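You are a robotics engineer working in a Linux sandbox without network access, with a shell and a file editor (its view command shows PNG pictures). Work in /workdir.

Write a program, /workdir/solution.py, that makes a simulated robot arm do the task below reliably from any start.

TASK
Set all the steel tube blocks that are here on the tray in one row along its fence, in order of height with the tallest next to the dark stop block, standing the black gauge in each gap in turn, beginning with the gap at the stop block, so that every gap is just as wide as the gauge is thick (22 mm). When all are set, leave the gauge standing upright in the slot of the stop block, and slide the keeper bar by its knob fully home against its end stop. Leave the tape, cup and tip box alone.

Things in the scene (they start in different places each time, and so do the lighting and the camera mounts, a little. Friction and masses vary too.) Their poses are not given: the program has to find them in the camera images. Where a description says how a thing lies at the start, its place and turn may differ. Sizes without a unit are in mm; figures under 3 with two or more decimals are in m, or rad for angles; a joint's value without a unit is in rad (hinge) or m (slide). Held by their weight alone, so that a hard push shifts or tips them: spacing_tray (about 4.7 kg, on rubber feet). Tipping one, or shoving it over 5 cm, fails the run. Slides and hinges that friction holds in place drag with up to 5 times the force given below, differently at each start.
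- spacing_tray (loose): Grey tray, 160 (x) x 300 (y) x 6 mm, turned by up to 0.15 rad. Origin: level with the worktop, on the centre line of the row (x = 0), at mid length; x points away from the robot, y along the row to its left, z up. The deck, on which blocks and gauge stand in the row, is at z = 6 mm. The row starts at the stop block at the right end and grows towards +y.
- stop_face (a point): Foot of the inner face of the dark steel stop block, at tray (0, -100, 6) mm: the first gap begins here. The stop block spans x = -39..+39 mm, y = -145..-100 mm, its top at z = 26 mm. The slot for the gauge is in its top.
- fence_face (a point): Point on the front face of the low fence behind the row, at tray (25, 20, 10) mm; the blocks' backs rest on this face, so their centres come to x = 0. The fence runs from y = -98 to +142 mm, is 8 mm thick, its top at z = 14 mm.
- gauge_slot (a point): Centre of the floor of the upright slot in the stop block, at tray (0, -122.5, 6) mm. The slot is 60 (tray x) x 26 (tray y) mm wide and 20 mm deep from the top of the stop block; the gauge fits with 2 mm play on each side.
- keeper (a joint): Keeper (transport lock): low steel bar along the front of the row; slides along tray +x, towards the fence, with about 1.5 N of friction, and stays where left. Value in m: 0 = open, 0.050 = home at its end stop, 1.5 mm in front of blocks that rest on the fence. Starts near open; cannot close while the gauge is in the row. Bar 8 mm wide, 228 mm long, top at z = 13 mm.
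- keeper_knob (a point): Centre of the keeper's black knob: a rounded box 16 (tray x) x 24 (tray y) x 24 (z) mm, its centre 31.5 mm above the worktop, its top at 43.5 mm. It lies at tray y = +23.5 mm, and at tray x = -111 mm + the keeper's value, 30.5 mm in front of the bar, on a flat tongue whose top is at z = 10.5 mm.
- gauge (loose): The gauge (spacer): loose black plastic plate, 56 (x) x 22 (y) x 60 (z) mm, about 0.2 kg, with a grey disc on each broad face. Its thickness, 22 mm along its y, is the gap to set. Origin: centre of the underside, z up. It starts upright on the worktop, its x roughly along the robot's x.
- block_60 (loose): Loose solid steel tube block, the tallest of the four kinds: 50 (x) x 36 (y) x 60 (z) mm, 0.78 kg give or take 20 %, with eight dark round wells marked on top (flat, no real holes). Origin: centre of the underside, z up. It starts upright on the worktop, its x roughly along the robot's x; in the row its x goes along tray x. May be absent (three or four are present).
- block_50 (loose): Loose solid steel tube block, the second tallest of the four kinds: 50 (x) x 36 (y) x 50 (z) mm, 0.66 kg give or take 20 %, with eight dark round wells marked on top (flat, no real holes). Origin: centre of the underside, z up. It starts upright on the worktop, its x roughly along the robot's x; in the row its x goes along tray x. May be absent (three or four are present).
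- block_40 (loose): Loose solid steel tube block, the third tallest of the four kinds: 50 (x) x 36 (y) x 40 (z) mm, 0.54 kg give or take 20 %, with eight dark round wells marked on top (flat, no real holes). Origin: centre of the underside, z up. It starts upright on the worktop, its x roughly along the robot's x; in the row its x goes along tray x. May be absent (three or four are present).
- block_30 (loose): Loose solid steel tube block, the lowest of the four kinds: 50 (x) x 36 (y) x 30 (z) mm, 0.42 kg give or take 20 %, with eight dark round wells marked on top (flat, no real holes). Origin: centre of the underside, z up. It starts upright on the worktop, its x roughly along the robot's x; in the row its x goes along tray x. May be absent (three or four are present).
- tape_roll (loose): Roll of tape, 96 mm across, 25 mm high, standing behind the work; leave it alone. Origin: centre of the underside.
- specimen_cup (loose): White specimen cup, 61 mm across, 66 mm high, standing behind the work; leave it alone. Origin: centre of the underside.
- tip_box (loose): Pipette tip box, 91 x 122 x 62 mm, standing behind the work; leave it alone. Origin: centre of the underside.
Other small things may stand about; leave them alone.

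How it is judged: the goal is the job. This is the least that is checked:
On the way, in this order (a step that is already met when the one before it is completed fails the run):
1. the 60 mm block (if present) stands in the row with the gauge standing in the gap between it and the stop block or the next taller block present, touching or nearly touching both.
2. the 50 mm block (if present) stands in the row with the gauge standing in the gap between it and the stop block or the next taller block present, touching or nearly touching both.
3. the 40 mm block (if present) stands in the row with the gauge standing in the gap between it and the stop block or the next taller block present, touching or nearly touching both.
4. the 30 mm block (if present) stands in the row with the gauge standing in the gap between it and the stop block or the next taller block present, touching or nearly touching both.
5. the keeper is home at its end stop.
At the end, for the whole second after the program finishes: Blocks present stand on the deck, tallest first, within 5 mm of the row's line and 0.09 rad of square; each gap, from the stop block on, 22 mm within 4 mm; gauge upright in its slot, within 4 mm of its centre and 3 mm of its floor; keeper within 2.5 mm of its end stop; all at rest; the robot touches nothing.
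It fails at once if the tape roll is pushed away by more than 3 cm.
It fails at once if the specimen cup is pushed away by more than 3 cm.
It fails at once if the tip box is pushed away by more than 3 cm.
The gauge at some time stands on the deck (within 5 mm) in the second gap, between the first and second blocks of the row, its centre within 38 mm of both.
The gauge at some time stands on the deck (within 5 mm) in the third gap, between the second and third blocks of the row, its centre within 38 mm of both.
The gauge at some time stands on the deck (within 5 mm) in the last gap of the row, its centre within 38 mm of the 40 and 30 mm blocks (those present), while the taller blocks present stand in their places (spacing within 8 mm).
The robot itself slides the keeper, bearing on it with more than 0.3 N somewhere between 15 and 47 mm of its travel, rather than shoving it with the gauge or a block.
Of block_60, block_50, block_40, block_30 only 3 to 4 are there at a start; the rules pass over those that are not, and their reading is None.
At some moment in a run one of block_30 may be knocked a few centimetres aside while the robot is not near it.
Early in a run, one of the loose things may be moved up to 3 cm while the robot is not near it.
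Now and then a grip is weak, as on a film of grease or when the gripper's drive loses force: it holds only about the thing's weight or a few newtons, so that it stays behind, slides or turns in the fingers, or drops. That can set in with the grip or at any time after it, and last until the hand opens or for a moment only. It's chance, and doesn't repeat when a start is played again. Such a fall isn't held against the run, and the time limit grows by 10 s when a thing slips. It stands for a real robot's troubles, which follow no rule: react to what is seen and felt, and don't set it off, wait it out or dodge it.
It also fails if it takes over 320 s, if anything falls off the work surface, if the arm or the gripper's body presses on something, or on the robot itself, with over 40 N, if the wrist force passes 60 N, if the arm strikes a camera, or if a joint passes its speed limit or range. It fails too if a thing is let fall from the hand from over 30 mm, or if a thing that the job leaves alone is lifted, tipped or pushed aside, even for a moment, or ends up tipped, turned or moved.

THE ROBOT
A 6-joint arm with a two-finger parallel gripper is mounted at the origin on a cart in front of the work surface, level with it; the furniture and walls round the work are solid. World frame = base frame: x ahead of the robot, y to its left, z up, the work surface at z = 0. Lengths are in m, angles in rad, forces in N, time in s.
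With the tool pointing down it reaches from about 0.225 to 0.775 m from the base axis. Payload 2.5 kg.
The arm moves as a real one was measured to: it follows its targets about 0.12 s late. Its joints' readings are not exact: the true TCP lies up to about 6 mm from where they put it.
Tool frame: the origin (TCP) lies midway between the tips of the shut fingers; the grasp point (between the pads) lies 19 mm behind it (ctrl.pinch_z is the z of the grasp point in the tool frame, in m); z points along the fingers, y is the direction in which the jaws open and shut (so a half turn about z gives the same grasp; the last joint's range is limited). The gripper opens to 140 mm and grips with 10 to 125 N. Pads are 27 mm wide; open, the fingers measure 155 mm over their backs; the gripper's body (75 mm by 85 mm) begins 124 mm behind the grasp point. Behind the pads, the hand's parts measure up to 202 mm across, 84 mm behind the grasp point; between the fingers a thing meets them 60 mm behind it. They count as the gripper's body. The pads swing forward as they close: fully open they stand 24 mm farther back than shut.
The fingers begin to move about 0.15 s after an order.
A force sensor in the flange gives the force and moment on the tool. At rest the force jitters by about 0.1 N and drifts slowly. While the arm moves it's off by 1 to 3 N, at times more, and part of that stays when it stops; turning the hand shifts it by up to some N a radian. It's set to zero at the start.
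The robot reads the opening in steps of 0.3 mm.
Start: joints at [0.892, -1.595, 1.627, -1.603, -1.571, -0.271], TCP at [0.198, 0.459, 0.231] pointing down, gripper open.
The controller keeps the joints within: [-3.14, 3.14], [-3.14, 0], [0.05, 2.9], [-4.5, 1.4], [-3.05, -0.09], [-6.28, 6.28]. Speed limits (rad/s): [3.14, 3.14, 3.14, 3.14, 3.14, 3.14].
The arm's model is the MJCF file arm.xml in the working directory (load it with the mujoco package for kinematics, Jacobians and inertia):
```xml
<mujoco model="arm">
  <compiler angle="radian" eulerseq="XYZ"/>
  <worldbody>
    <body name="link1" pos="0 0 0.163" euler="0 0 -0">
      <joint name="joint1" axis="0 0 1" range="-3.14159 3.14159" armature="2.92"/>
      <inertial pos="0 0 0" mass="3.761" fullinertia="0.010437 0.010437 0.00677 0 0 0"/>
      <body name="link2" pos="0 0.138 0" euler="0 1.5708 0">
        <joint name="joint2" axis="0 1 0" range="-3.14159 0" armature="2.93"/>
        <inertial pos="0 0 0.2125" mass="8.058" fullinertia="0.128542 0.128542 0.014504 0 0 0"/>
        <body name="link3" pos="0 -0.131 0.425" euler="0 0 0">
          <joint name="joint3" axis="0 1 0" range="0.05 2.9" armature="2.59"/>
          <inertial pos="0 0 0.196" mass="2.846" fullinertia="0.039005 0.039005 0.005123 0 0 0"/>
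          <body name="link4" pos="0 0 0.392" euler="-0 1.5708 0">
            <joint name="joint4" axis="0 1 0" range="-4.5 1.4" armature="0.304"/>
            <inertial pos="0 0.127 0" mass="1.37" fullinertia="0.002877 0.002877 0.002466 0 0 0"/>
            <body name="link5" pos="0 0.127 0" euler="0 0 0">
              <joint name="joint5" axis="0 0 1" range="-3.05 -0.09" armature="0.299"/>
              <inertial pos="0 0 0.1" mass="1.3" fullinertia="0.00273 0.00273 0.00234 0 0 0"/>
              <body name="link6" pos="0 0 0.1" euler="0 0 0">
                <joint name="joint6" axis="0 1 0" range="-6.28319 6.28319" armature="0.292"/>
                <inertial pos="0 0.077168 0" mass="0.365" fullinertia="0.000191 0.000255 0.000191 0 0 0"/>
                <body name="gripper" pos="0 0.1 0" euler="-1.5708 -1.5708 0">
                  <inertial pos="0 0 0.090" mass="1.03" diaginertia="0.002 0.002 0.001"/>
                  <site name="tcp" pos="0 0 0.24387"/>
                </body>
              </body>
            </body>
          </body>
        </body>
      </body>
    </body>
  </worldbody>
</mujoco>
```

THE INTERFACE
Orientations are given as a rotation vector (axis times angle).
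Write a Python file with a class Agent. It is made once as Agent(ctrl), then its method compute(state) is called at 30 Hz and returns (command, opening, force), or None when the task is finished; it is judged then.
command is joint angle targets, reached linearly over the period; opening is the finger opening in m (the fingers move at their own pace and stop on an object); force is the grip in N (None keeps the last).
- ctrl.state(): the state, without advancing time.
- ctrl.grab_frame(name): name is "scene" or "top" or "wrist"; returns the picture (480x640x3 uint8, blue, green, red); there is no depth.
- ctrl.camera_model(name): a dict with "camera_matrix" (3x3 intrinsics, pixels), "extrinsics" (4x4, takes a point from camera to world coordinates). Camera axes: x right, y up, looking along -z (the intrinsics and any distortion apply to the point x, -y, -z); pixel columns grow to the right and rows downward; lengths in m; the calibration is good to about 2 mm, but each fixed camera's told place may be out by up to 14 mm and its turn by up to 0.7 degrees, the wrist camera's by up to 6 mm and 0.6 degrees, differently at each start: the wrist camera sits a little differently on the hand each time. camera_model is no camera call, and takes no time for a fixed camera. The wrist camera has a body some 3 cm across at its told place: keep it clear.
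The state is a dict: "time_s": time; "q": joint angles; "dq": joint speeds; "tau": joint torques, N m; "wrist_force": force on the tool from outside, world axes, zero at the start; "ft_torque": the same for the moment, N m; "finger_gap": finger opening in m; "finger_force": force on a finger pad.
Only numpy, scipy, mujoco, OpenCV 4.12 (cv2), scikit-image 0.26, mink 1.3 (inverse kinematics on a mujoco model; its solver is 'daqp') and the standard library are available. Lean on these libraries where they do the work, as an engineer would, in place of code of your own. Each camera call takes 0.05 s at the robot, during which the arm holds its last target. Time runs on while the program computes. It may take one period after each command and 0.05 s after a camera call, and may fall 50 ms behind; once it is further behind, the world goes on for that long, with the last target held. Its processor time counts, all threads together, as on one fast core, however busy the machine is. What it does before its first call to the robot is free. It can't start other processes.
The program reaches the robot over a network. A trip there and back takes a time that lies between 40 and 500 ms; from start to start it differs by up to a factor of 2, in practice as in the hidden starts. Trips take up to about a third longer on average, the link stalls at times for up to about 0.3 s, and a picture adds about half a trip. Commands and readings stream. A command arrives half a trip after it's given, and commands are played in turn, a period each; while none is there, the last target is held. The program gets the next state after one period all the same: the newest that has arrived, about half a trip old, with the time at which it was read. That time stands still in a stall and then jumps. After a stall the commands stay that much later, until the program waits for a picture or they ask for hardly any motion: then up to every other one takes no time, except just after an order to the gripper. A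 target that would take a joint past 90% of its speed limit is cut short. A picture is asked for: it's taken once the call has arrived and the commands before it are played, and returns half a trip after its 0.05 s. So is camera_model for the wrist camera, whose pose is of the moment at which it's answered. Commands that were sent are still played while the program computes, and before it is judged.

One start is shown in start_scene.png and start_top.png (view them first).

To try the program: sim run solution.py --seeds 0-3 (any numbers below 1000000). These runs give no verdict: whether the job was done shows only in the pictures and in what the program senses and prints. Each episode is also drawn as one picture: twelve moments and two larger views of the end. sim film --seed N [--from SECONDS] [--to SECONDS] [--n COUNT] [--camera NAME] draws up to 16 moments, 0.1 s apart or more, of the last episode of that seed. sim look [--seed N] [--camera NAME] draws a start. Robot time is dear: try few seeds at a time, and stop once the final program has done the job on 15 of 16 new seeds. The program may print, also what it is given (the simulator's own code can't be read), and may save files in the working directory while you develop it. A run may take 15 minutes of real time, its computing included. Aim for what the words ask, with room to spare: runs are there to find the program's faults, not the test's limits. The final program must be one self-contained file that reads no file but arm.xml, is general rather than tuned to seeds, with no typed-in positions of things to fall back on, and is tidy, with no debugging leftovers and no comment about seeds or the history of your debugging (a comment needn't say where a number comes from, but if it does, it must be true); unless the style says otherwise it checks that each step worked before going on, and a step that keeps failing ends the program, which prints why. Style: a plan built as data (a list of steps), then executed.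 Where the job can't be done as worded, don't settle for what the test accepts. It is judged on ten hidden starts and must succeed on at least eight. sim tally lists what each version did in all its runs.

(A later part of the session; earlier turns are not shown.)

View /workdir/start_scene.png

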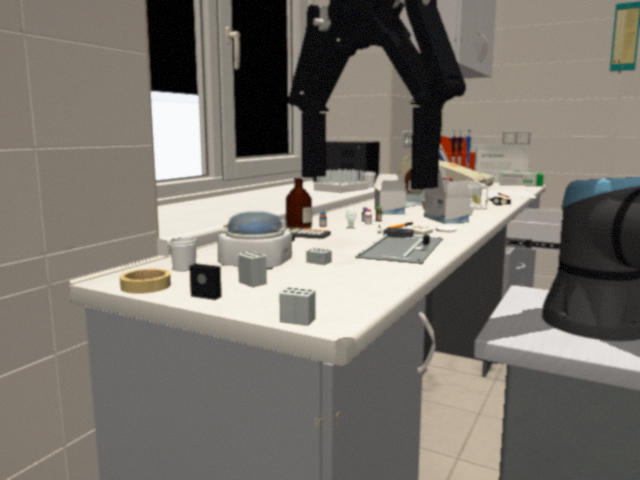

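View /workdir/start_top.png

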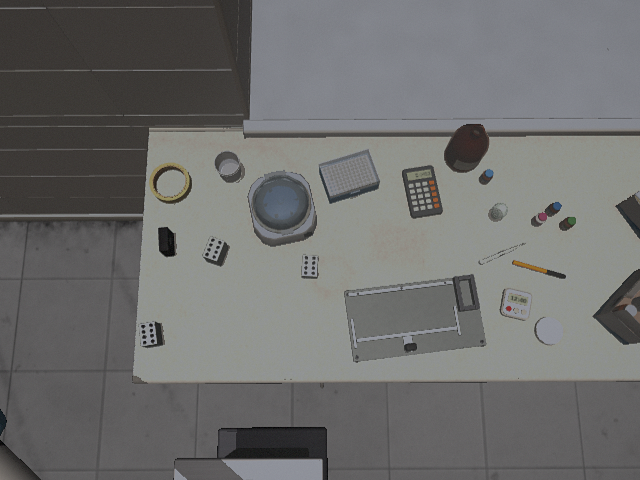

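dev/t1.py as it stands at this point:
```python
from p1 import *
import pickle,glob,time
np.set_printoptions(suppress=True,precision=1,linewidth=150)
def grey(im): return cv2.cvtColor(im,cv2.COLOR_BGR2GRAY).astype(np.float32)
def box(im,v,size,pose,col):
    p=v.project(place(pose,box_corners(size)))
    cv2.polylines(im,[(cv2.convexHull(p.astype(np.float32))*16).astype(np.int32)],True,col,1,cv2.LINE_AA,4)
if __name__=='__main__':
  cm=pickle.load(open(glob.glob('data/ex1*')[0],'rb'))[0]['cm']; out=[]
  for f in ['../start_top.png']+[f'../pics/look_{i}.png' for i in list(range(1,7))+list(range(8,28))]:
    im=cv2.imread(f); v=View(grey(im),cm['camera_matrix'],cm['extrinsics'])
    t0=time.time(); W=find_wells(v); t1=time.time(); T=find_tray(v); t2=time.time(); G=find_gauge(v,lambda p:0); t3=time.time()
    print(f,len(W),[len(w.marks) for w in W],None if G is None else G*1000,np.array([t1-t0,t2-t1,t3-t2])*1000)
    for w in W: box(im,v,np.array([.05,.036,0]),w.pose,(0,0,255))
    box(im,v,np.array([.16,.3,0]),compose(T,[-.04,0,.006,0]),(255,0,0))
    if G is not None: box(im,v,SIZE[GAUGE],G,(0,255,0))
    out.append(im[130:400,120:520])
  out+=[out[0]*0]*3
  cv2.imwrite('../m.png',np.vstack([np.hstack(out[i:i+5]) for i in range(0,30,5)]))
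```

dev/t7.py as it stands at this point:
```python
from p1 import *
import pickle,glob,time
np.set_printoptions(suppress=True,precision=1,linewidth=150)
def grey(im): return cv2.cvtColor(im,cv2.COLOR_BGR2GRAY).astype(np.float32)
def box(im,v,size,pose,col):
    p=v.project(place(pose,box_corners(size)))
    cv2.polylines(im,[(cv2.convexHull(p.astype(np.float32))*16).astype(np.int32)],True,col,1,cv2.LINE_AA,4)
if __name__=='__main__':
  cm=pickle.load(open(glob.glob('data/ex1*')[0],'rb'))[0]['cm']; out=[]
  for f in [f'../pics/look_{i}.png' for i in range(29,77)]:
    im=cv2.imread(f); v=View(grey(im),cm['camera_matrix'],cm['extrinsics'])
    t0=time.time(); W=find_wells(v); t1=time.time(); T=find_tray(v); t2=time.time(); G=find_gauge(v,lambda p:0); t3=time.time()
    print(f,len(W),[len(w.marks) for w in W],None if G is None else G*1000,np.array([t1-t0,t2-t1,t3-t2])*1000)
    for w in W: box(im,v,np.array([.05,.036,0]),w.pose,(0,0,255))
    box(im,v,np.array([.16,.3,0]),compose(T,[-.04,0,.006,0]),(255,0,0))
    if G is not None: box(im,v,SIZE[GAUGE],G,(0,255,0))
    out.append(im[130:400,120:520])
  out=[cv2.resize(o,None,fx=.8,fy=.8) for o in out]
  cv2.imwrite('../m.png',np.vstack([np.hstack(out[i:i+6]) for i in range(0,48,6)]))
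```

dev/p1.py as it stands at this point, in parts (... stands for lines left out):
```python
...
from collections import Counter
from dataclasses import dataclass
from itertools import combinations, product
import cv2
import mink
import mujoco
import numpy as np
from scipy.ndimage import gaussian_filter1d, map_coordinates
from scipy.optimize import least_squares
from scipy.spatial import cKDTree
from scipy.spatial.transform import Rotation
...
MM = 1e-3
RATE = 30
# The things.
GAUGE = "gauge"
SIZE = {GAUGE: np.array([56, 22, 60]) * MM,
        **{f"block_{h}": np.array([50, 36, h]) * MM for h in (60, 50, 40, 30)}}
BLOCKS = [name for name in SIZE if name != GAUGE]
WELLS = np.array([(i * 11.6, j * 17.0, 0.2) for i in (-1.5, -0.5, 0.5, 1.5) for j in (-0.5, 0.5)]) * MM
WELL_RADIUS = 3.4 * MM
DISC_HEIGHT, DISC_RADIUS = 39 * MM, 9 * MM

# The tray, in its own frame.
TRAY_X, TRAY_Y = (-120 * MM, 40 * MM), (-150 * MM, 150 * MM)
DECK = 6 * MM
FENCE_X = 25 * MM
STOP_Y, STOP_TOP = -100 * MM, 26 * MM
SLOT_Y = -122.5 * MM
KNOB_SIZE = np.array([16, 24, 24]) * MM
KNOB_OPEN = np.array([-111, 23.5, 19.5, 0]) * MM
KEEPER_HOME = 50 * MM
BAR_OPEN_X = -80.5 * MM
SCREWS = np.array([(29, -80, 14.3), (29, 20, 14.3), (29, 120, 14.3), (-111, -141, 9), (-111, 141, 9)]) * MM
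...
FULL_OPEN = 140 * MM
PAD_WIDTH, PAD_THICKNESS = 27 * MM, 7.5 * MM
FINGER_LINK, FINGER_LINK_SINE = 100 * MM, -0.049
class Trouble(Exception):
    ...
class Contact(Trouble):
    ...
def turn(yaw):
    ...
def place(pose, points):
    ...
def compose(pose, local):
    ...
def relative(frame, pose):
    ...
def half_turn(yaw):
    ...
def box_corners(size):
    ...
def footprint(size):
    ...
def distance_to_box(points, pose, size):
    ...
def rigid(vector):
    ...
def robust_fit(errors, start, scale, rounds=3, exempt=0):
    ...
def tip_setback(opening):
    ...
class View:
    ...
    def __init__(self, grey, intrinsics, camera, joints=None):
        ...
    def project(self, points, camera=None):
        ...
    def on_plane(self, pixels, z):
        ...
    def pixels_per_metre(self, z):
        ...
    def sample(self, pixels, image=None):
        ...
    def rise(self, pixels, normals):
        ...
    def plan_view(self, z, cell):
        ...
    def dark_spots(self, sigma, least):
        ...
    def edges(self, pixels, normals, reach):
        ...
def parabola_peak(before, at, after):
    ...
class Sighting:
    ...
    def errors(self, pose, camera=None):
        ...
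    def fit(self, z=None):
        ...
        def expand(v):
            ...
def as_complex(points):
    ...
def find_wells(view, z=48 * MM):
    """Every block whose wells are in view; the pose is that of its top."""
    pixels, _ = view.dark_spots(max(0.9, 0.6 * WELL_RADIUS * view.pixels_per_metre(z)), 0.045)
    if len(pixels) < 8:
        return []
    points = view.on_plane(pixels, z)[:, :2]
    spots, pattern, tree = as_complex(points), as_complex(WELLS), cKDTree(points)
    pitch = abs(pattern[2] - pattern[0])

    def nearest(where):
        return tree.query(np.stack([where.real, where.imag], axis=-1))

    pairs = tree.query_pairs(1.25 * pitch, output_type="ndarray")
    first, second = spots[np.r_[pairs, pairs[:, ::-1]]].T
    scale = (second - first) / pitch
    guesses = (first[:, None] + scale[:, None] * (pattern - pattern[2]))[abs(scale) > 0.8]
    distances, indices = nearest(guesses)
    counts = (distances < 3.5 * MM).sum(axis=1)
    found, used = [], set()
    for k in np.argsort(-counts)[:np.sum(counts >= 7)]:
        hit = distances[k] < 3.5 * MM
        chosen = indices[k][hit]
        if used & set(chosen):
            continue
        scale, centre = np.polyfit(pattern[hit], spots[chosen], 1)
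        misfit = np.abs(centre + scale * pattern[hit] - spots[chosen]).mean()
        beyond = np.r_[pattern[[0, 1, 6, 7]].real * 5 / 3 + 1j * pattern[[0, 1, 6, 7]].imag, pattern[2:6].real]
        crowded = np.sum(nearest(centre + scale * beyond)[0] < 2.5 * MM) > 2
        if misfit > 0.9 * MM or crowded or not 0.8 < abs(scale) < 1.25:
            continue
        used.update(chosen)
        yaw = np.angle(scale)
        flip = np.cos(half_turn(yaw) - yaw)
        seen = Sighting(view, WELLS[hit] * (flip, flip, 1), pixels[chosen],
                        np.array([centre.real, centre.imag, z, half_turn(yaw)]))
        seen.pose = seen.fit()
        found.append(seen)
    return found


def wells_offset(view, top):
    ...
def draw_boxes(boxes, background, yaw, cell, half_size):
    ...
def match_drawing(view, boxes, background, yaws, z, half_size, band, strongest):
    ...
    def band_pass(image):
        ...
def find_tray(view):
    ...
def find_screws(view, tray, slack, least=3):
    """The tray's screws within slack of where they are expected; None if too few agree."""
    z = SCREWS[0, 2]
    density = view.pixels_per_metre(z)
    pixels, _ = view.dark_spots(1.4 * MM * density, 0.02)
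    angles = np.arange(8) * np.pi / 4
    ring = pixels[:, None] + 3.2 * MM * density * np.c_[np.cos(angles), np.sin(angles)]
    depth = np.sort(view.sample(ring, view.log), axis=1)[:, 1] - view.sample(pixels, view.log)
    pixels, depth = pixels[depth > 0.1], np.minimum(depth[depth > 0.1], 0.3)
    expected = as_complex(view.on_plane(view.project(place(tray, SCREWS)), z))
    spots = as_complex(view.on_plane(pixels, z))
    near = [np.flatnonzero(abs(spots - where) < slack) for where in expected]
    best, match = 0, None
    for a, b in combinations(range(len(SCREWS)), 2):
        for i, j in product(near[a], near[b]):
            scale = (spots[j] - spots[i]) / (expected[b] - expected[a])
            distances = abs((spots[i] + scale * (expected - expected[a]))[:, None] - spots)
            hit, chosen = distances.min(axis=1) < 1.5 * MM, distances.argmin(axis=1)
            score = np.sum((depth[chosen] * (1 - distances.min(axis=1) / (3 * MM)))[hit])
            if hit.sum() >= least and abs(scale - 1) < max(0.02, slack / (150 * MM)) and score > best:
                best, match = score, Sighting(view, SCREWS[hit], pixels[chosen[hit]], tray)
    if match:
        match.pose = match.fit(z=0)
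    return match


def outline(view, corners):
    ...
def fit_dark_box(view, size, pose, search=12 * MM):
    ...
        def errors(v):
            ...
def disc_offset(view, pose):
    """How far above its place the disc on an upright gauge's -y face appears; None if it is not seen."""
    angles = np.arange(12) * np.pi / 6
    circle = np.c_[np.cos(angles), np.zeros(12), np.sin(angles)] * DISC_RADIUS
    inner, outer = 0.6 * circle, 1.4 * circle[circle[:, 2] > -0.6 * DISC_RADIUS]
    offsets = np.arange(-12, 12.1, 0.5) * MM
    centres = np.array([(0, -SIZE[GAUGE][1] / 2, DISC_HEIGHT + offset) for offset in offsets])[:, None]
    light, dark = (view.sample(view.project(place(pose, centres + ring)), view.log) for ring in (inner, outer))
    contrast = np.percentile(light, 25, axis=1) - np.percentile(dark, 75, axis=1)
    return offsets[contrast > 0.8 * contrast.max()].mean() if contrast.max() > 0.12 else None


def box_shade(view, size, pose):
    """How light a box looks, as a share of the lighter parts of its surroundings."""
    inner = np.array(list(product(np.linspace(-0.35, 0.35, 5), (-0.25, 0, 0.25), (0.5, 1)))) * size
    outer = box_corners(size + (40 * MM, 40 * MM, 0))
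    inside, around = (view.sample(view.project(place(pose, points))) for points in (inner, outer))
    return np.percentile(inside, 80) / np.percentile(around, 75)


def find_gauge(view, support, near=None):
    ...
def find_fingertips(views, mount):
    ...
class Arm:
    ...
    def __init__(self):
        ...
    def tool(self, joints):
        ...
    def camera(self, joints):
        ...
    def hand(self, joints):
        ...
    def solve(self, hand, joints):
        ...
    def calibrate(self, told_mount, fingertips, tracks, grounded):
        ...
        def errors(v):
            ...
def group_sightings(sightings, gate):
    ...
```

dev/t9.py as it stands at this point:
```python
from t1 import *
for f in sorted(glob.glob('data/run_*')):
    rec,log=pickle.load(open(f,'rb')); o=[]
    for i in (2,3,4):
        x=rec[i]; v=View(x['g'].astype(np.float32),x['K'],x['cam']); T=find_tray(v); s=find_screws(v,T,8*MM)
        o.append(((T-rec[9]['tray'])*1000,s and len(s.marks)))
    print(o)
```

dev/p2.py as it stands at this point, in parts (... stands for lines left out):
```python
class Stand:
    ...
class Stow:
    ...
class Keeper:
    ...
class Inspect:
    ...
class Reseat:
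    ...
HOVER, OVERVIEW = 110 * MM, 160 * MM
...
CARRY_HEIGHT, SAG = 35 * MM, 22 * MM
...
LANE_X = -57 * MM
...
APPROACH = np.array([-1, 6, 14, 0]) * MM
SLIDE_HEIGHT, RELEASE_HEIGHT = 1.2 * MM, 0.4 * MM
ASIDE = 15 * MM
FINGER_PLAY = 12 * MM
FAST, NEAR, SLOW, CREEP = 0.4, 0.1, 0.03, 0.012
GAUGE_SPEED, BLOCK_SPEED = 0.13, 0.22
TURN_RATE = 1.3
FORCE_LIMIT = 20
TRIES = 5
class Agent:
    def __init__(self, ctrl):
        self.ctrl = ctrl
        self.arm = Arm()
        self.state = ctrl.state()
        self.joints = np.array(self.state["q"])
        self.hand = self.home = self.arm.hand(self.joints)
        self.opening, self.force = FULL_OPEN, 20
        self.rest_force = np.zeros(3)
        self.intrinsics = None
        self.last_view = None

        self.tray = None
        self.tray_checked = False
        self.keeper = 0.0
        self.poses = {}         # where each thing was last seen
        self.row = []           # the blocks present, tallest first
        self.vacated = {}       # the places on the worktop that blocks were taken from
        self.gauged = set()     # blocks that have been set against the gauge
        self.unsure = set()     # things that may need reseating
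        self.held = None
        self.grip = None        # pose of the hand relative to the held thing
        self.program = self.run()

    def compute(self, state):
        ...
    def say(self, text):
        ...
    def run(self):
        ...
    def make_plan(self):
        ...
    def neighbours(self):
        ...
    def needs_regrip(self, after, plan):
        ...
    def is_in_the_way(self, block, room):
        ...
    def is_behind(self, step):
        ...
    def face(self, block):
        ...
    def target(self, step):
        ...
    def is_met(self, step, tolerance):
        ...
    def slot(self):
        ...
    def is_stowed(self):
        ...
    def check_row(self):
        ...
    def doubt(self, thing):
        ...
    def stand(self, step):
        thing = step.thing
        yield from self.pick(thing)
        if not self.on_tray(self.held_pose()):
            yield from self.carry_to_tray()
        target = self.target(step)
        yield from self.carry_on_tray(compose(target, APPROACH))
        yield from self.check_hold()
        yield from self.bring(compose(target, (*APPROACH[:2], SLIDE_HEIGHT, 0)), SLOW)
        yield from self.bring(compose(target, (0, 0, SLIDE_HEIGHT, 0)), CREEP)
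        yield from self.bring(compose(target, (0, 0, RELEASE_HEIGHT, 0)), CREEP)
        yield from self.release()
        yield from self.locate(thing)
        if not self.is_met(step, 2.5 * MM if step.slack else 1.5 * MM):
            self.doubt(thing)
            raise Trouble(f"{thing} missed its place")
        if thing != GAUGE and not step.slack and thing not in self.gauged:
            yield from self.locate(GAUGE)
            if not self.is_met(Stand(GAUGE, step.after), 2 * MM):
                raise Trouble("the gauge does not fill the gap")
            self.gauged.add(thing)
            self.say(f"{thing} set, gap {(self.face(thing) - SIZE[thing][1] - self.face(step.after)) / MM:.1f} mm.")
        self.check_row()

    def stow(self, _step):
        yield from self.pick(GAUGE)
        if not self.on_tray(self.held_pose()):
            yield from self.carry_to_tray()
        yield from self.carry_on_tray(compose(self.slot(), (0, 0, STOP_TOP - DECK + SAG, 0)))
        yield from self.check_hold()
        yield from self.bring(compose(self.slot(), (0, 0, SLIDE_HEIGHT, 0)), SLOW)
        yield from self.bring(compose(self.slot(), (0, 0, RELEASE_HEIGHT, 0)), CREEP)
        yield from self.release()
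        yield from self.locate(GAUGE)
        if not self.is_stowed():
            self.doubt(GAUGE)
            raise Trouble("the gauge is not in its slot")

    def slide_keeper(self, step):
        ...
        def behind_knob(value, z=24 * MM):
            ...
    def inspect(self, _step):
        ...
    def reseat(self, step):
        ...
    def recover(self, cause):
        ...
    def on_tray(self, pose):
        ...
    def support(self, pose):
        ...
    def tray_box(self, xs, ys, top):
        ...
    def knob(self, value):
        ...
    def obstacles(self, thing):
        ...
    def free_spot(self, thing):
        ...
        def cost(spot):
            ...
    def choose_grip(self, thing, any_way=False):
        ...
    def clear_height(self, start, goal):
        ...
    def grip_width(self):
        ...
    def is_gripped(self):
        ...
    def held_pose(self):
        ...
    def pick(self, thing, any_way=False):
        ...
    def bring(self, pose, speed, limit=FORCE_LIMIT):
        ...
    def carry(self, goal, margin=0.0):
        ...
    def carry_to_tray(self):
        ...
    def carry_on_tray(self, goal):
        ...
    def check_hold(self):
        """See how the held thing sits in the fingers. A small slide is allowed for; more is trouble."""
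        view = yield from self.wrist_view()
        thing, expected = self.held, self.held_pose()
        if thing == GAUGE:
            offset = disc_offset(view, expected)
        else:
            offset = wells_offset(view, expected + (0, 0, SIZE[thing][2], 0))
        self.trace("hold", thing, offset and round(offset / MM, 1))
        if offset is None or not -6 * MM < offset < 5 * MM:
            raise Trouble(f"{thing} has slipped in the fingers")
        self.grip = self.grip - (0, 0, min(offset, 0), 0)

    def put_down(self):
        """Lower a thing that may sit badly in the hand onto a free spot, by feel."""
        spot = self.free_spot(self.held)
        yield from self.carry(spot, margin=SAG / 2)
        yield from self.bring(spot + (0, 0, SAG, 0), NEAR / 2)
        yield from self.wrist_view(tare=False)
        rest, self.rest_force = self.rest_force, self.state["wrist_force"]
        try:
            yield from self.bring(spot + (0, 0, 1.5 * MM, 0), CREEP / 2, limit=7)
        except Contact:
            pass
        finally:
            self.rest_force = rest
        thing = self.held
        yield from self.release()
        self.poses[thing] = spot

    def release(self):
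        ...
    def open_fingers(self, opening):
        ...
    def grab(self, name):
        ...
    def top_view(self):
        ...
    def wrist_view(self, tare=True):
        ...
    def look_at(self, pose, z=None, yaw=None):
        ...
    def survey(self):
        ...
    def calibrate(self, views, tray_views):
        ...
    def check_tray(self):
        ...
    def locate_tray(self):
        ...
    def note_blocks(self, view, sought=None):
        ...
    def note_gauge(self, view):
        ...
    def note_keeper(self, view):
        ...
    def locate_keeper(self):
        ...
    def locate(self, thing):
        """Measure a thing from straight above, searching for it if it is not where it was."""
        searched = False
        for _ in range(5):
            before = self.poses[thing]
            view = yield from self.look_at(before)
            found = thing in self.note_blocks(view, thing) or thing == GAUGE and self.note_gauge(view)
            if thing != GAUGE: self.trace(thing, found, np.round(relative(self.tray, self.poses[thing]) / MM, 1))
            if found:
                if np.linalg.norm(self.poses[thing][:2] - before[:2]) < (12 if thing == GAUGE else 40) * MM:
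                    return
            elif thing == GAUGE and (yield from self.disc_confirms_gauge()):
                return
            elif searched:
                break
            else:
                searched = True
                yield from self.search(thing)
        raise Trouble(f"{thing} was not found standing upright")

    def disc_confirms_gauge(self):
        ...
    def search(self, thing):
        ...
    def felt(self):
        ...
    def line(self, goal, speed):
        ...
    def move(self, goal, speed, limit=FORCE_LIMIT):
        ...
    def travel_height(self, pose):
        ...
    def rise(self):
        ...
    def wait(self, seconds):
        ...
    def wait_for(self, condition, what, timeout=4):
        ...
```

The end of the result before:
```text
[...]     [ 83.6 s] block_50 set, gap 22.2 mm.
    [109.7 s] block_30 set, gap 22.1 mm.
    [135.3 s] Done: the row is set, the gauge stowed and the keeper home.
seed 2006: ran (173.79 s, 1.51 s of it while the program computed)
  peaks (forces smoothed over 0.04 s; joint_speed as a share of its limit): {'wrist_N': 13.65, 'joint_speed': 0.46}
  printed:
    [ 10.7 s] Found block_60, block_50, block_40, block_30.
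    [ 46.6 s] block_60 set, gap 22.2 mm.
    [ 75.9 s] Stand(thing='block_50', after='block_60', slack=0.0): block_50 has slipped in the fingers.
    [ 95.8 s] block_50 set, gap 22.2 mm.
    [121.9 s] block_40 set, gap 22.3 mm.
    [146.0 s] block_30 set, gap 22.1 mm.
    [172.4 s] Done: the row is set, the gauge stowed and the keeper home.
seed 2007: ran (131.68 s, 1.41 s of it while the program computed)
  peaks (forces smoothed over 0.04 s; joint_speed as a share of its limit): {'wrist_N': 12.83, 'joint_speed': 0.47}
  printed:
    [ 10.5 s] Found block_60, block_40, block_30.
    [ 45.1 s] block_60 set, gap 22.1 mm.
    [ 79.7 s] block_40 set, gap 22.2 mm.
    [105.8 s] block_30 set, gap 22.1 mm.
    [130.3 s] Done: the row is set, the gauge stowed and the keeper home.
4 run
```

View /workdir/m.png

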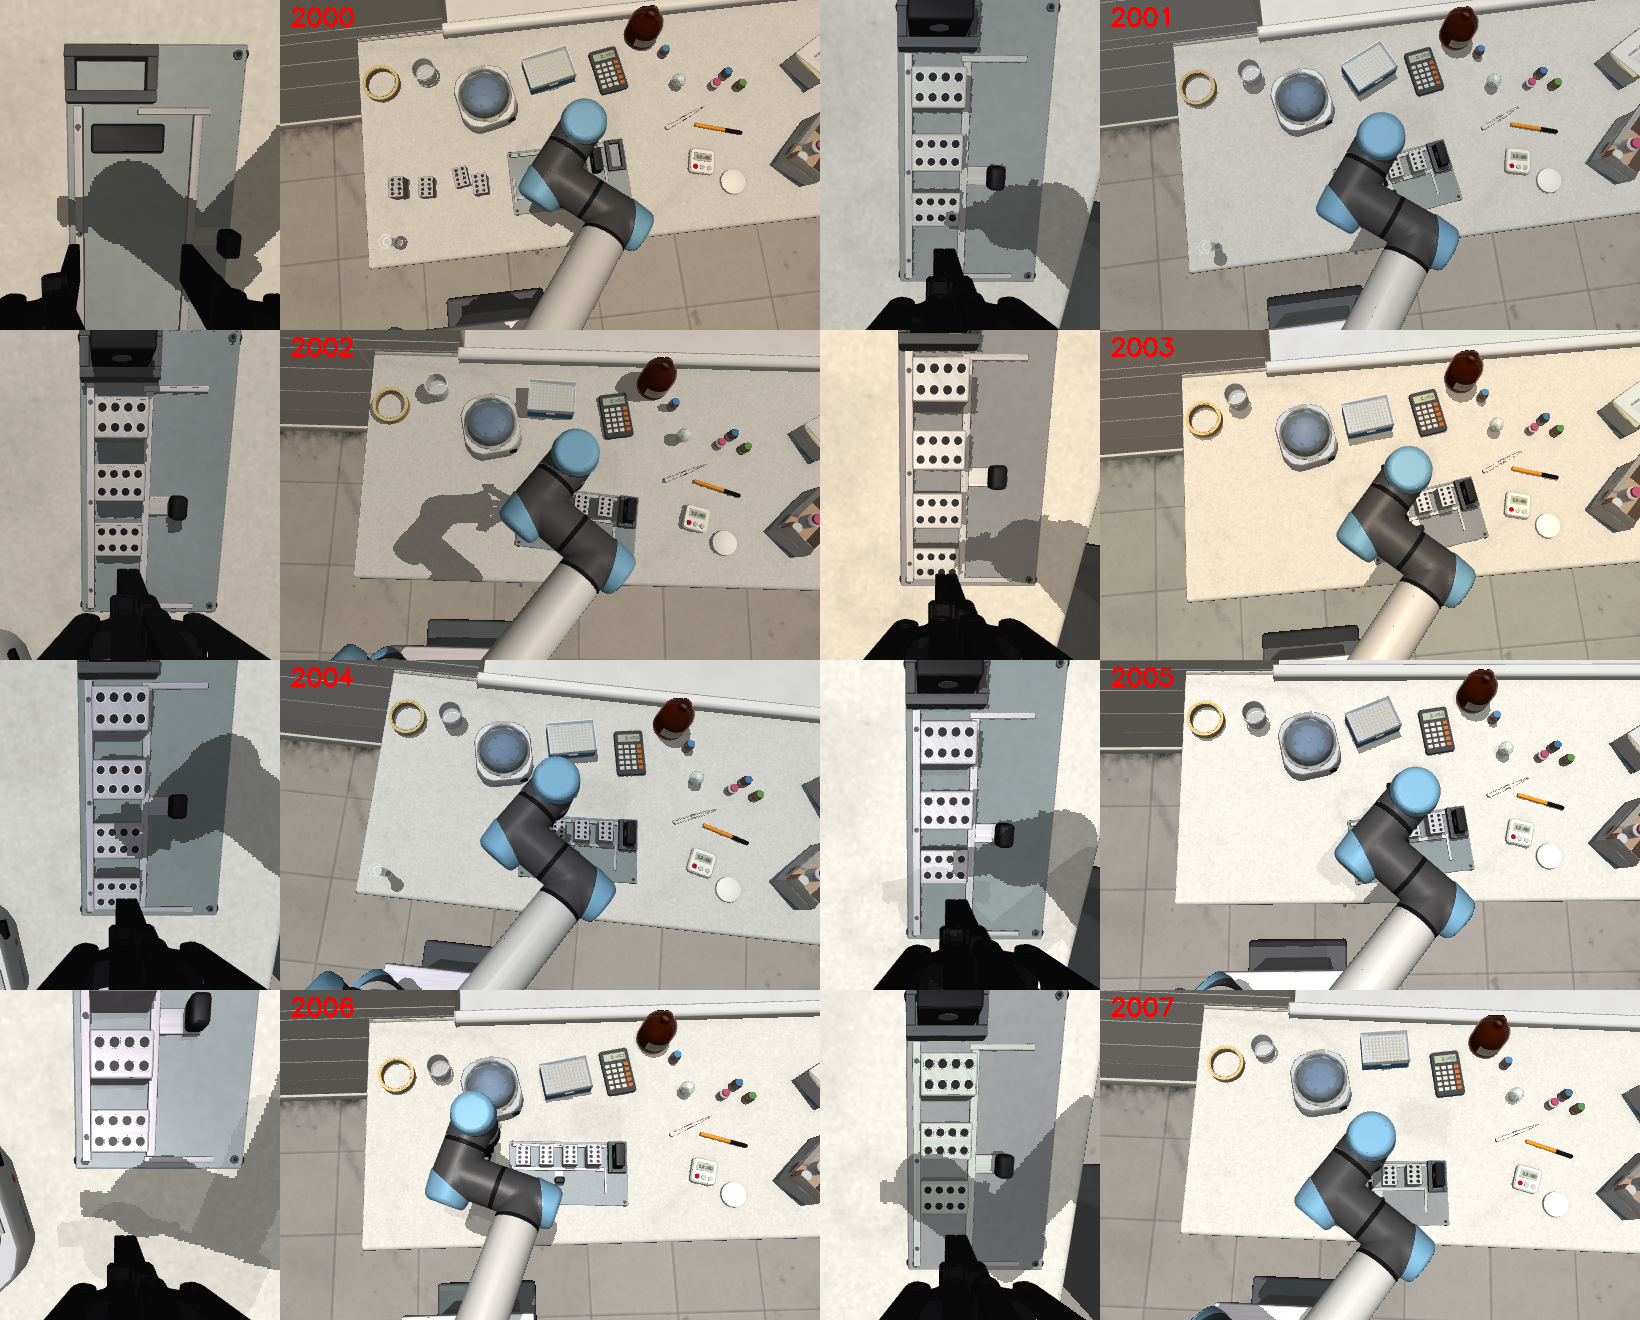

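```bash
cd /workdir; (cat dev/dbg.py; cat <<'E'
_D=Agent
class Agent(_D):
    def run(s):
        for _ in super().run():
            if s.state['time_s']>27: return
            yield
E
) > dev/short.py; sim run dev/short.py --seeds 2000 | tee o.txt; cd dev; T=$(grep -o 'tag [0-9_]*' ../o.txt | cut -c5-); python - <<E
from t1 import *
rec,log=pickle.load(open('data/run_$T.pk','rb'))
ii=[i for i,x in enumerate(rec) if x.get('held')][:2]
out=[cv2.resize(np.clip(rec[i]['g'][200:340,280:440].astype(int)*2,0,255).astype(np.uint8),None,fx=4,fy=4,interpolation=cv2.INTER_CUBIC) for i in ii]
out.append(cv2.resize(rec[1]['g'],(640,560)))
cv2.imwrite('../m2.png',np.hstack(out)); print(ii,rec[ii[-1]]['g'][245:285,350])
E
```

View /workdir/m2.png

```text
seed 2000: ran (28.43 s, 0.91 s of it while the program computed)
  peaks (forces smoothed over 0.04 s; joint_speed as a share of its limit): {'wrist_N': 3.25, 'joint_speed': 0.46}
  printed:
    tag 2266952_3176
        10.5 #6 cal [2, 3, 4, 3, 1] [ 0.  29.5 50.4 39.8 60. ] [ 0.   4.7  2.7 -3.6  0.1  3.7] [1.3 1.  1.1] [ 519. -261.    0.   -0.]
        10.5 #6 knob 0.83 2.3
    [ 10.5 s] Found block_60, block_50, block_40, block_30.
        12.8 #7 gauge [130.5 384.3  -0.   -3.8] 1.0 0.47
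        15.9 #7 grip gauge [ 0.   4.  35.4  0. ]
        24.6 #9 hold gauge None
    [ 24.6 s] Stand(thing='gauge', after=None, slack=0.0): gauge has slipped in the fingers.
seed 2000 drawn, picture: /workdir/pics/film_28_2000.png
1 run
[8, 9] [56 56 57 57 58 57 59 66 72 75 75 76 76 76 75 72 65 59 59 58 59 59 59 60 60 60 60 61 61 61 61 62 62 62 62 63 62 62 63 62]
```

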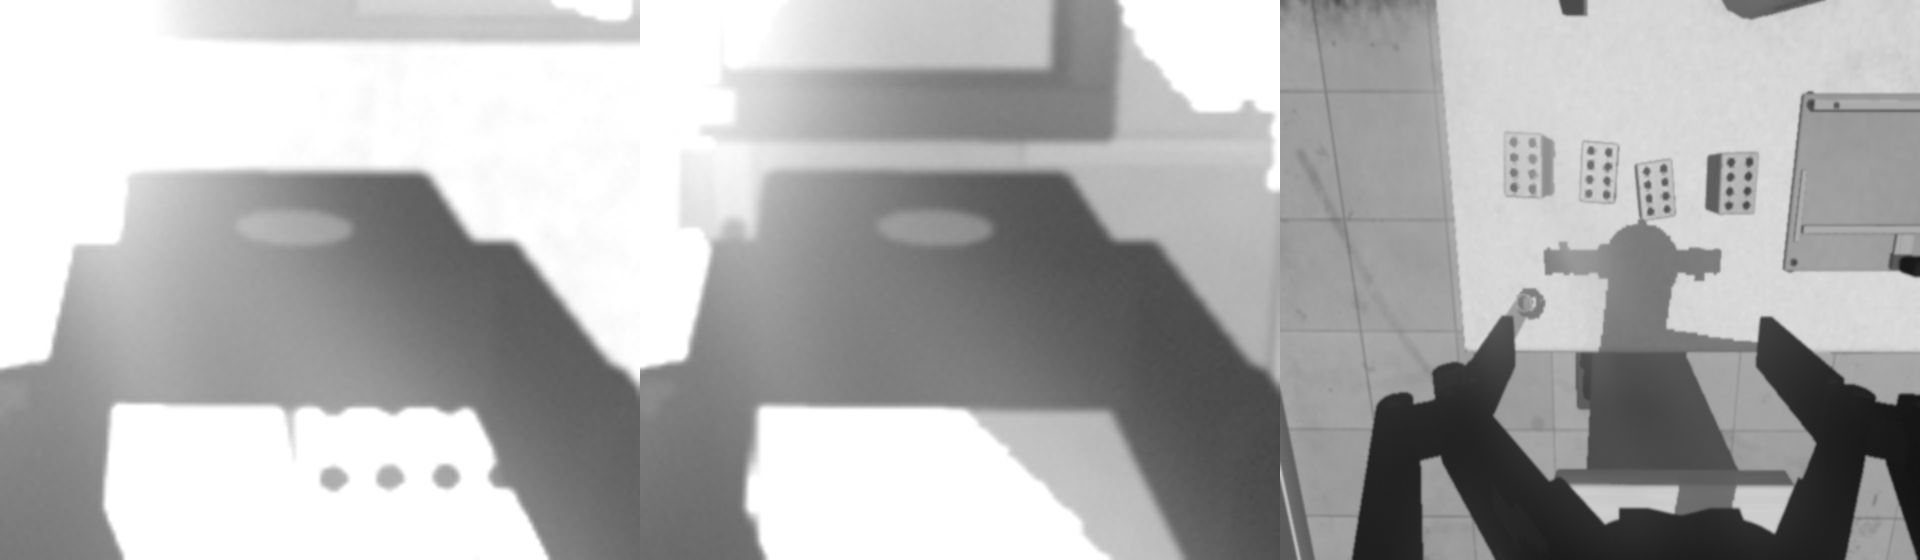

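```bash
cd /workdir/dev; python - <<'E'
def between(s,a,b,new):
    i=s.index(a); j=s.index(b,i); return s[:i]+new+s[j:]
s=open('p1.py').read()
s=between(s,"    inner, outer = 0.6 * circle","def box_shade(",'''    offsets = np.arange(-12, 12.1, 0.5) * MM
    centres = np.array([(0, -SIZE[GAUGE][1] / 2, DISC_HEIGHT + offset) for offset in offsets])[:, None]
    inside, outside = (view.sample(view.project(place(pose, centres + k * circle))) for k in (0.7, 1.3))
    # Compared pair by pair, which flare on the lens does not upset; a block may hide the lowest pairs.
    contrast = np.sort(inside - outside, axis=1)[:, 3:7].mean(axis=1)
    return offsets[contrast > 0.8 * contrast.max()].mean() if contrast.max() > 4 else None


''')
open('p1.py','w').write(s)
E
cat > t10.py <<'E'
from t1 import *
rng=np.random.default_rng(0); yy,xx=np.mgrid[:480,:640]
def veil(g,c,a):
    w=a*np.exp(-((xx-c[0])**2+(yy-c[1])**2)/(2*45**2)); return np.round(g*(1-w)+215*w+rng.normal(0,.5,g.shape)).astype(np.float32)
for a in (0,.4,.6):
    D=[];Wh=[];Wl=[];G=[];S=[];Dn=[]
    for f in sorted(glob.glob('data/run_*')):
        rec,log=pickle.load(open(f,'rb'))
        for i,x in enumerate(rec):
            if x.get('top'): continue
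            g=x['g'].astype(np.float32); mk=lambda c:View(veil(g,np.array(c)+rng.normal(0,20,2),a),x['K'],x['cam'])
            if i in (2,3,4) and a!=.4:
                v=mk(rng.uniform((250,50),(450,250))); s=find_screws(v,find_tray(v),8*MM); S.append(s is not None)
            if i<7: continue
            if x['held']:
                p=compose(x['hand'],x['in_hand']); r=relative(x['tray'],p)
                if abs(r[0])>.006 or abs(x['in_hand'][3])>.1 or not .017<r[2]<.05 or r[1]>.125: continue
                v=mk((355,265))
                if x['held']=='gauge':
                    o=disc_offset(v,p); D.append(99 if o is None else o*1000); Dn.append(disc_offset(v,compose(p,(0,.007,0,0))))
                else: o=wells_offset(v,p+(0,0,SIZE[x['held']][2],0)); Wh.append(99 if o is None else o*1000)
            elif i+1<len(rec):
                for n,p in rec[i+1]['poses'].items():
                    if np.linalg.norm(p[:2]-x['cam'][:2,3])<.026 and n!=rec[i+1].get('held') and p[2]<.007:
                        v=mk((343,148))
                        if n=='gauge':
                            if p[2]>0 and relative(x['tray'],p)[1]<-.11: continue
                            q,s=fit_dark_box(v,SIZE[GAUGE],p); G.append((s,np.linalg.norm(q[:2]-p[:2])*1000))
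                        else: Wl.append(min([np.linalg.norm(w.pose[:3]-p[:3]-(0,0,SIZE[n][2]))*1000 for w in find_wells(v)],default=99))
    G=np.array(G); pc=lambda z:np.percentile(z,[0,5,50,95,100])
    print('veil',a,'\n disc',len(D),pc(D),'outside',sum(not -6<d<5 for d in D),'displaced accepted',sum(d is not None and -.006<d<.005 for d in Dn),'\n held',len(Wh),pc(Wh),(np.array(Wh)==99).sum(),'\n look',len(Wl),pc(Wl),(np.array(Wl)>4).sum(),'\n gauge',len(G),pc(G[:,0]*100),(G[:,0]<.55).sum(),pc(G[G[:,0]>.55,1]),'screws',sum(S),len(S))
E
python t10.py
```

```text
veil 0 
 disc 61 [-4.  -3.  -0.8  0.2  0.2] outside 0 displaced accepted 0 
 held 41 [-3.7 -0.8 -0.5  0.2 99. ] 2 
 look 76 [ 0.   0.   0.3 28.4 28.8] 12 
 gauge 73 [ 74.   75.3  94.7 100.  100. ] 0 [ 0.   0.   0.1 12.3 12.4] screws 34 36
veil 0.4 
 disc 61 [-4.5 -3.3 -0.8  0.2  0.2] outside 0 displaced accepted 0 
 held 41 [-3.6 -0.7 -0.3  0.2 99. ] 2 
 look 76 [ 0.1  0.1  0.8 28.1 28.6] 12 
 gauge 73 [ 45.2  70.1  86.3 100.  100. ] 1 [ 0.   0.   0.1 12.3 12.4] screws 0 0
veil 0.6 
 disc 61 [-4.8 -3.3 -0.8  0.2  0.5] outside 0 displaced accepted 3 
 held 41 [-3.5 -0.7 -0.2  0.3 99. ] 2 
 look 76 [ 0.1  0.2  1.5 28.1 99. ] 15 
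 gauge 73 [ 25.3  50.9  73.7  96.6 100. ] 7 [ 0.   0.   0.2 12.3 12.3] screws 34 36
```

```bash
cd /workdir/dev; python - <<'E'
from t1 import *
for f in sorted(glob.glob('data/run_*')):
    rec,log=pickle.load(open(f,'rb'))
    for i,x in enumerate(rec):
        if x.get('held') and x['held']!='gauge':
            p=compose(x['hand'],x['in_hand']); r=relative(x['tray'],p)
            if abs(r[0])<.006 and .017<r[2]<.05 and r[1]<.125 and wells_offset(View(x['g'].astype(np.float32),x['K'],x['cam']),p+(0,0,SIZE[x['held']][2],0)) is None: print(f,i,x['t'],x['held'],r*1000)
rec,log=pickle.load(open(glob.glob('data/run_2266952*')[0],'rb')); out=[]
for i in (1,2,3,4,5,6):
    x=rec[i]; v=View(x['g'].astype(np.float32),x['K'],x['cam']); W=find_wells(v); s=find_screws(v,find_tray(v),8*MM) if i in (2,3,4) else None
    im=cv2.cvtColor(x['g'],cv2.COLOR_GRAY2BGR)
    for w in W+([s] if s else []):
        for p in w.pixels: cv2.circle(im,(round(p[0]),round(p[1])),5,(0,0,255))
    out.append(im)
cv2.imwrite('../m.png',np.vstack([np.hstack(out[:3]),np.hstack(out[3:])]))
E
```

View /workdir/m.png

```text
data/run_2241031_2474.pk 24 81.475 block_50 [-2.1 67.2 35.   0. ]
data/run_2246964_2628.pk 49 175.3833 block_30 [-1.6 76.5 25.   0. ]
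```

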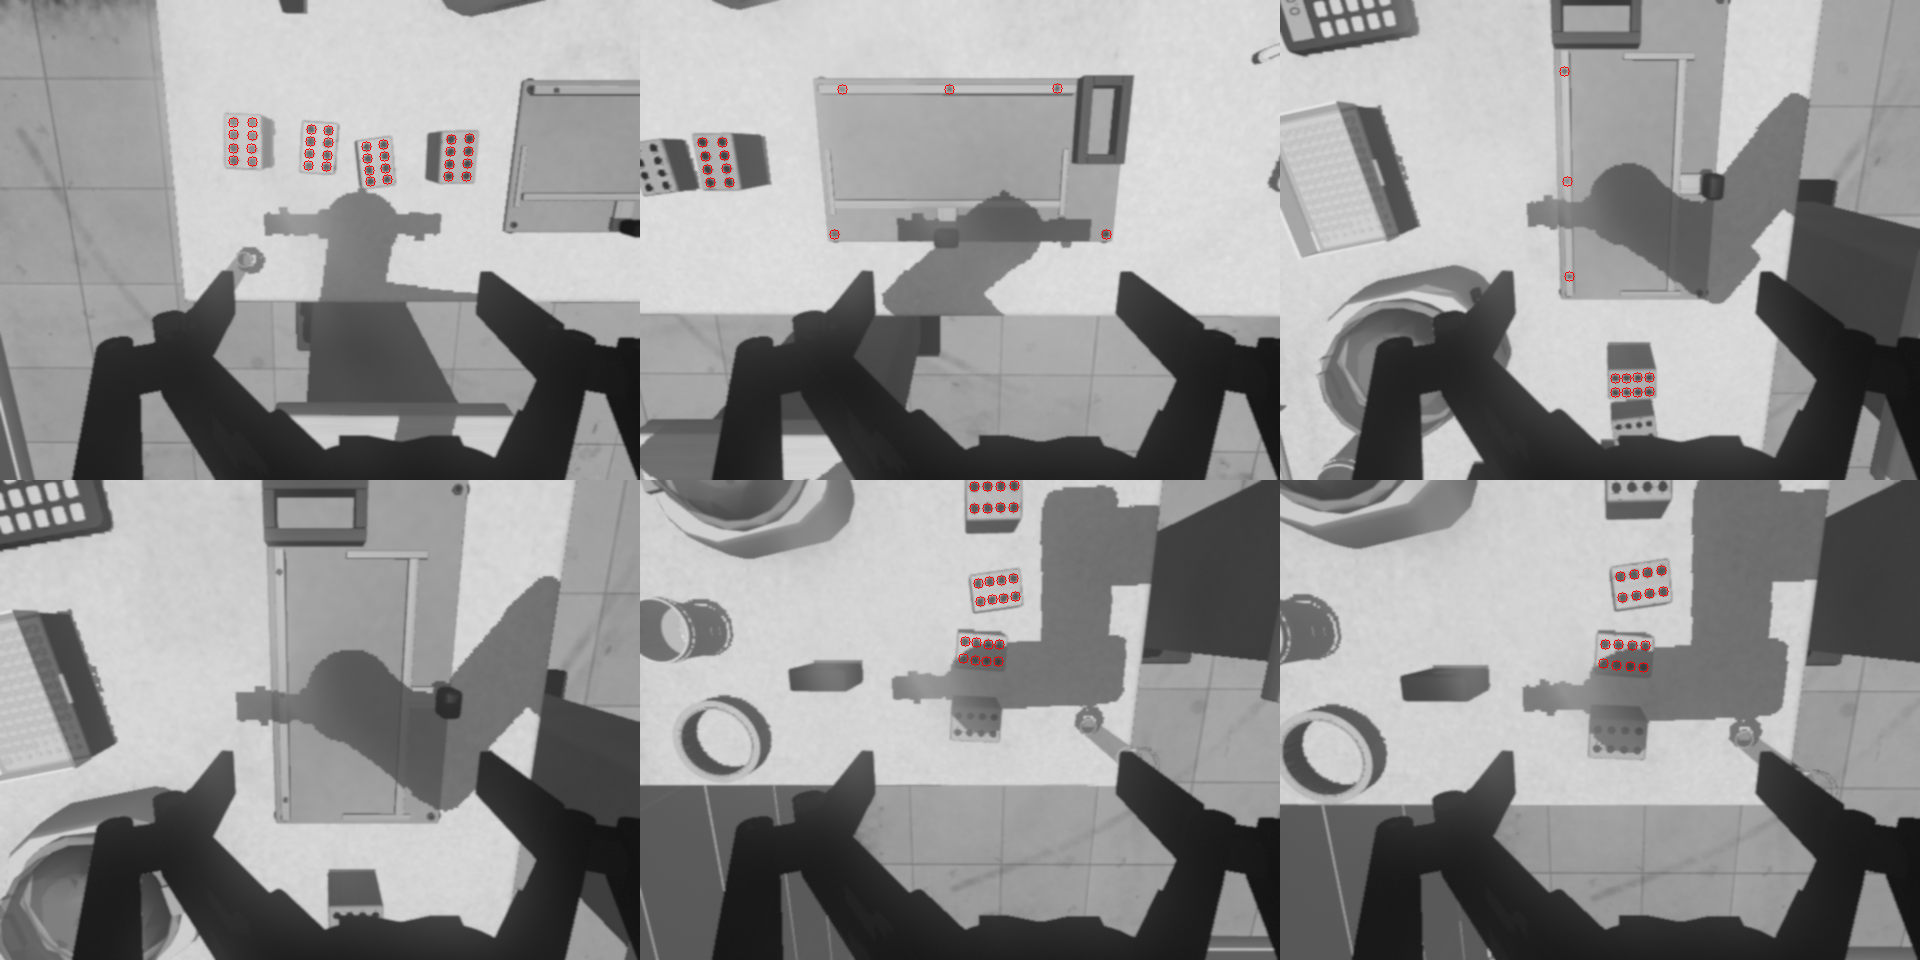

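```bash
cd /workdir/dev; python - <<'E'
def sub(s,a,b):
    assert s.count(a)==1,(s.count(a),a); return s.replace(a,b)
def between(s,a,b,new):
    i=s.index(a); j=s.index(b,i); return s[:i]+new+s[j:]
s=open('p1.py').read()
s=sub(s,"39 * MM, 9 * MM","38.4 * MM, 9 * MM")
s=sub(s,'''    """Every block whose wells are in view; the pose is that of its top."""
    pixels, _ = view.dark_spots(max(0.9, 0.6 * WELL_RADIUS * view.pixels_per_metre(z)), 0.045)
''','''    """Every block whose wells are in view; the pose is that of its top. Clear spots are tried first,
    then also faint ones, for wells under flare or in shadow."""
    pixels, strengths = view.dark_spots(max(0.9, 0.6 * WELL_RADIUS * view.pixels_per_metre(z)), 0.015)
    found = []
    for least in (0.045, 0.028, 0.015) if view.joints is not None else (0.045, 0.03):
        found += [seen for seen in match_wells(view, pixels[strengths > least], z)
                  if all(np.linalg.norm(seen.pose[:2] - other.pose[:2]) > 30 * MM for other in found)]
    for seen in found:
        seen.pose = seen.fit()
    return found


def match_wells(view, pixels, z):
    """The groups of spots that form the pattern of wells on about the plane at height z."""
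''')
s=sub(s,'''        seen = Sighting(view, WELLS[hit] * (flip, flip, 1), pixels[chosen],
                        np.array([centre.real, centre.imag, z, half_turn(yaw)]))
        seen.pose = seen.fit()
        found.append(seen)
''','''        found.append(Sighting(view, WELLS[hit] * (flip, flip, 1), pixels[chosen],
                              np.array([centre.real, centre.imag, z, half_turn(yaw)])))
''')
s=sub(s,"view.dark_spots(1.4 * MM * density, 0.02)","view.dark_spots(1.4 * MM * density, 0.012)")
s=sub(s,"pixels, depth = pixels[depth > 0.1], np.minimum(depth[depth > 0.1], 0.3)","pixels, depth = pixels[depth > 0.06], np.minimum(depth[depth > 0.06], 0.3)")
open('p1.py','w').write(s)
s=open('p2.py').read()
s=between(s,'''        """See how the held thing sits''','''    def put_down(''','''        """See how the held thing sits in the fingers, and return the speed at which to lower it.
        A small slide is allowed for; more is trouble. If fresh grips keep looking wrong, the picture is
        more likely at fault, so the thing is lowered by feel and only checked once it stands."""
        view = yield from self.wrist_view()
        thing, expected = self.held, self.held_pose()
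        if thing == GAUGE:
            offset = disc_offset(view, expected)
        else:
            offset = wells_offset(view, expected + (0, 0, SIZE[thing][2], 0))
        self.trace("hold", thing, offset and round(offset / MM, 1))
        if offset is not None and -6 * MM < offset < 5 * MM:
            self.bad_holds[thing] = 0
            self.grip = self.grip - (0, 0, min(offset, 0), 0)
            return SLOW
        self.bad_holds[thing] += 1
        if self.bad_holds[thing] <= 2:
            raise Trouble(f"{thing} has slipped in the fingers")
        return CREEP / 2

''')
s=sub(s,'''        yield from self.check_hold()
        yield from self.bring(compose(target, (*APPROACH[:2], SLIDE_HEIGHT, 0)), SLOW)''','''        speed = yield from self.check_hold()
        yield from self.bring(compose(target, (*APPROACH[:2], SLIDE_HEIGHT, 0)), speed)''')
s=sub(s,'''        yield from self.check_hold()
        yield from self.bring(compose(self.slot(), (0, 0, SLIDE_HEIGHT, 0)), SLOW)''','''        speed = yield from self.check_hold()
        yield from self.bring(compose(self.slot(), (0, 0, SLIDE_HEIGHT, 0)), speed)''')
s=sub(s,"        self.program = self.run()","        self.bad_holds = Counter()\n        self.program = self.run()")
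s=sub(s,'''            view = yield from self.look_at(before)
            found = thing in self.note_blocks(view, thing) or thing == GAUGE and self.note_gauge(view)
''','''            # A second viewpoint moves the thing away from any flare or shadow that hides it.
            for aside in (0, -45 * MM):
                view = yield from self.look_at(before + (aside, 0, 0, 0))
                found = thing in self.note_blocks(view, thing) or thing == GAUGE and self.note_gauge(view)
                if found:
                    break
''')
open('p2.py','w').write(s)
E
cat > t11.py <<'E'
from t1 import *
# false and missed wells over every recorded wrist view, and screws in the survey views
extra=[];n=0;t=0;S=[];k=0
for f in sorted(glob.glob('data/run_*')):
    rec,log=pickle.load(open(f,'rb'))
    for i,x in enumerate(rec):
        if x.get('top'): continue
        v=View(x['g'].astype(np.float32),x['K'],x['cam'],x['q']); t0=time.time(); W=find_wells(v); t+=time.time()-t0; k+=1; n+=len(W)
        known=[p+(0,0,SIZE[b][2],0) for r in rec[max(i-1,7):i+3]+rec[7:9] for b,p in r['poses'].items() if b!='gauge']
        if x['held']: known.append(compose(x['hand'],x['in_hand']))
        for w in W:
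            if min(np.linalg.norm(w.pose[:2]-p[:2]) for p in known)>.012: extra.append((f[9:16],i,len(w.marks),w.pose*1000))
        if i in (2,3,4):
            s=find_screws(v,find_tray(v),8*MM); S.append(s and (len(s.marks),round(np.abs(s.errors(s.fit())).max(),1)))
        if '2266952' in f and i in (5,6): print('flare',len(W))
print(n,k,t/k,S); print(*extra,sep='\n')
E
python t11.py | sed 's/np.float64//g'; sed -i "s/x\['K'\],x\['cam'\])$/x['K'],x['cam'],x['q'])/" t10.py; python t10.py; python t7.py | awk '{print $2}' | sort | uniq -c
```

```text
flare 4
flare 3
1040 569 0.012693129440602602 [(5, (0.8)), (5, (0.4)), None, (5, (0.1)), (5, (0.4)), (5, (0.5)), (5, (0.3)), (5, (0.4)), (5, (0.7)), (5, (0.3)), (4, (0.2)), (5, (0.5)), (5, (0.3)), (5, (0.1)), (5, (0.1)), (5, (0.5)), (4, (1.0)), (4, (0.3)), (5, (0.4)), (4, (0.1)), (5, (1.0)), (5, (0.3)), (5, (0.7)), (5, (1.1)), (5, (0.3)), (4, (0.2)), (5, (0.3)), (5, (0.3)), (4, (0.2)), (5, (0.4)), (5, (0.3)), (5, (0.0)), (5, (0.1)), (5, (0.4)), (3, (0.3)), None]
('2229008', 1, 8, array([486.5, 175.4,  60.7, 174.9]))
('2234962', 1, 8, array([529. , 119.2,  45.6, -22.7]))
('2234962', 1, 8, array([469.6, 105.5,  32.8, -39.8]))
('2241031', 16, 8, array([ 531.9, -322.8,   58.8, -203.8]))
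veil 0 
 disc 61 [-3.5 -2.5 -0.2  0.8  1. ] outside 0 displaced accepted 0 
 held 41 [-3.7 -0.8 -0.5  0.2 99. ] 2 
 look 76 [ 0.   0.   0.3 28.4 28.8] 12 
 gauge 73 [ 74.   75.3  94.7 100.  100. ] 0 [ 0.   0.   0.1 12.3 12.4] screws 34 36
veil 0.4 
 disc 61 [-4.  -2.8 -0.3  0.8  1. ] outside 0 displaced accepted 0 
 held 41 [-3.6 -0.7 -0.3  0.2 99. ] 2 
 look 76 [ 0.1  0.1  0.8 28.1 28.6] 12 
 gauge 73 [ 45.2  70.1  86.3 100.  100. ] 1 [ 0.   0.   0.1 12.3 12.4] screws 0 0
veil 0.6 
 disc 61 [-3.8 -2.8 -0.3  0.8  1. ] outside 0 displaced accepted 4 
 held 41 [-3.5 -0.7 -0.2  0.3 99. ] 2 
 look 76 [ 0.1  0.2  1.5 28.1 28.6] 14 
 gauge 73 [ 25.3  50.9  73.7  96.6 100. ] 7 [ 0.   0.   0.2 12.3 12.3] screws 35 36
     25 3
     23 4
```

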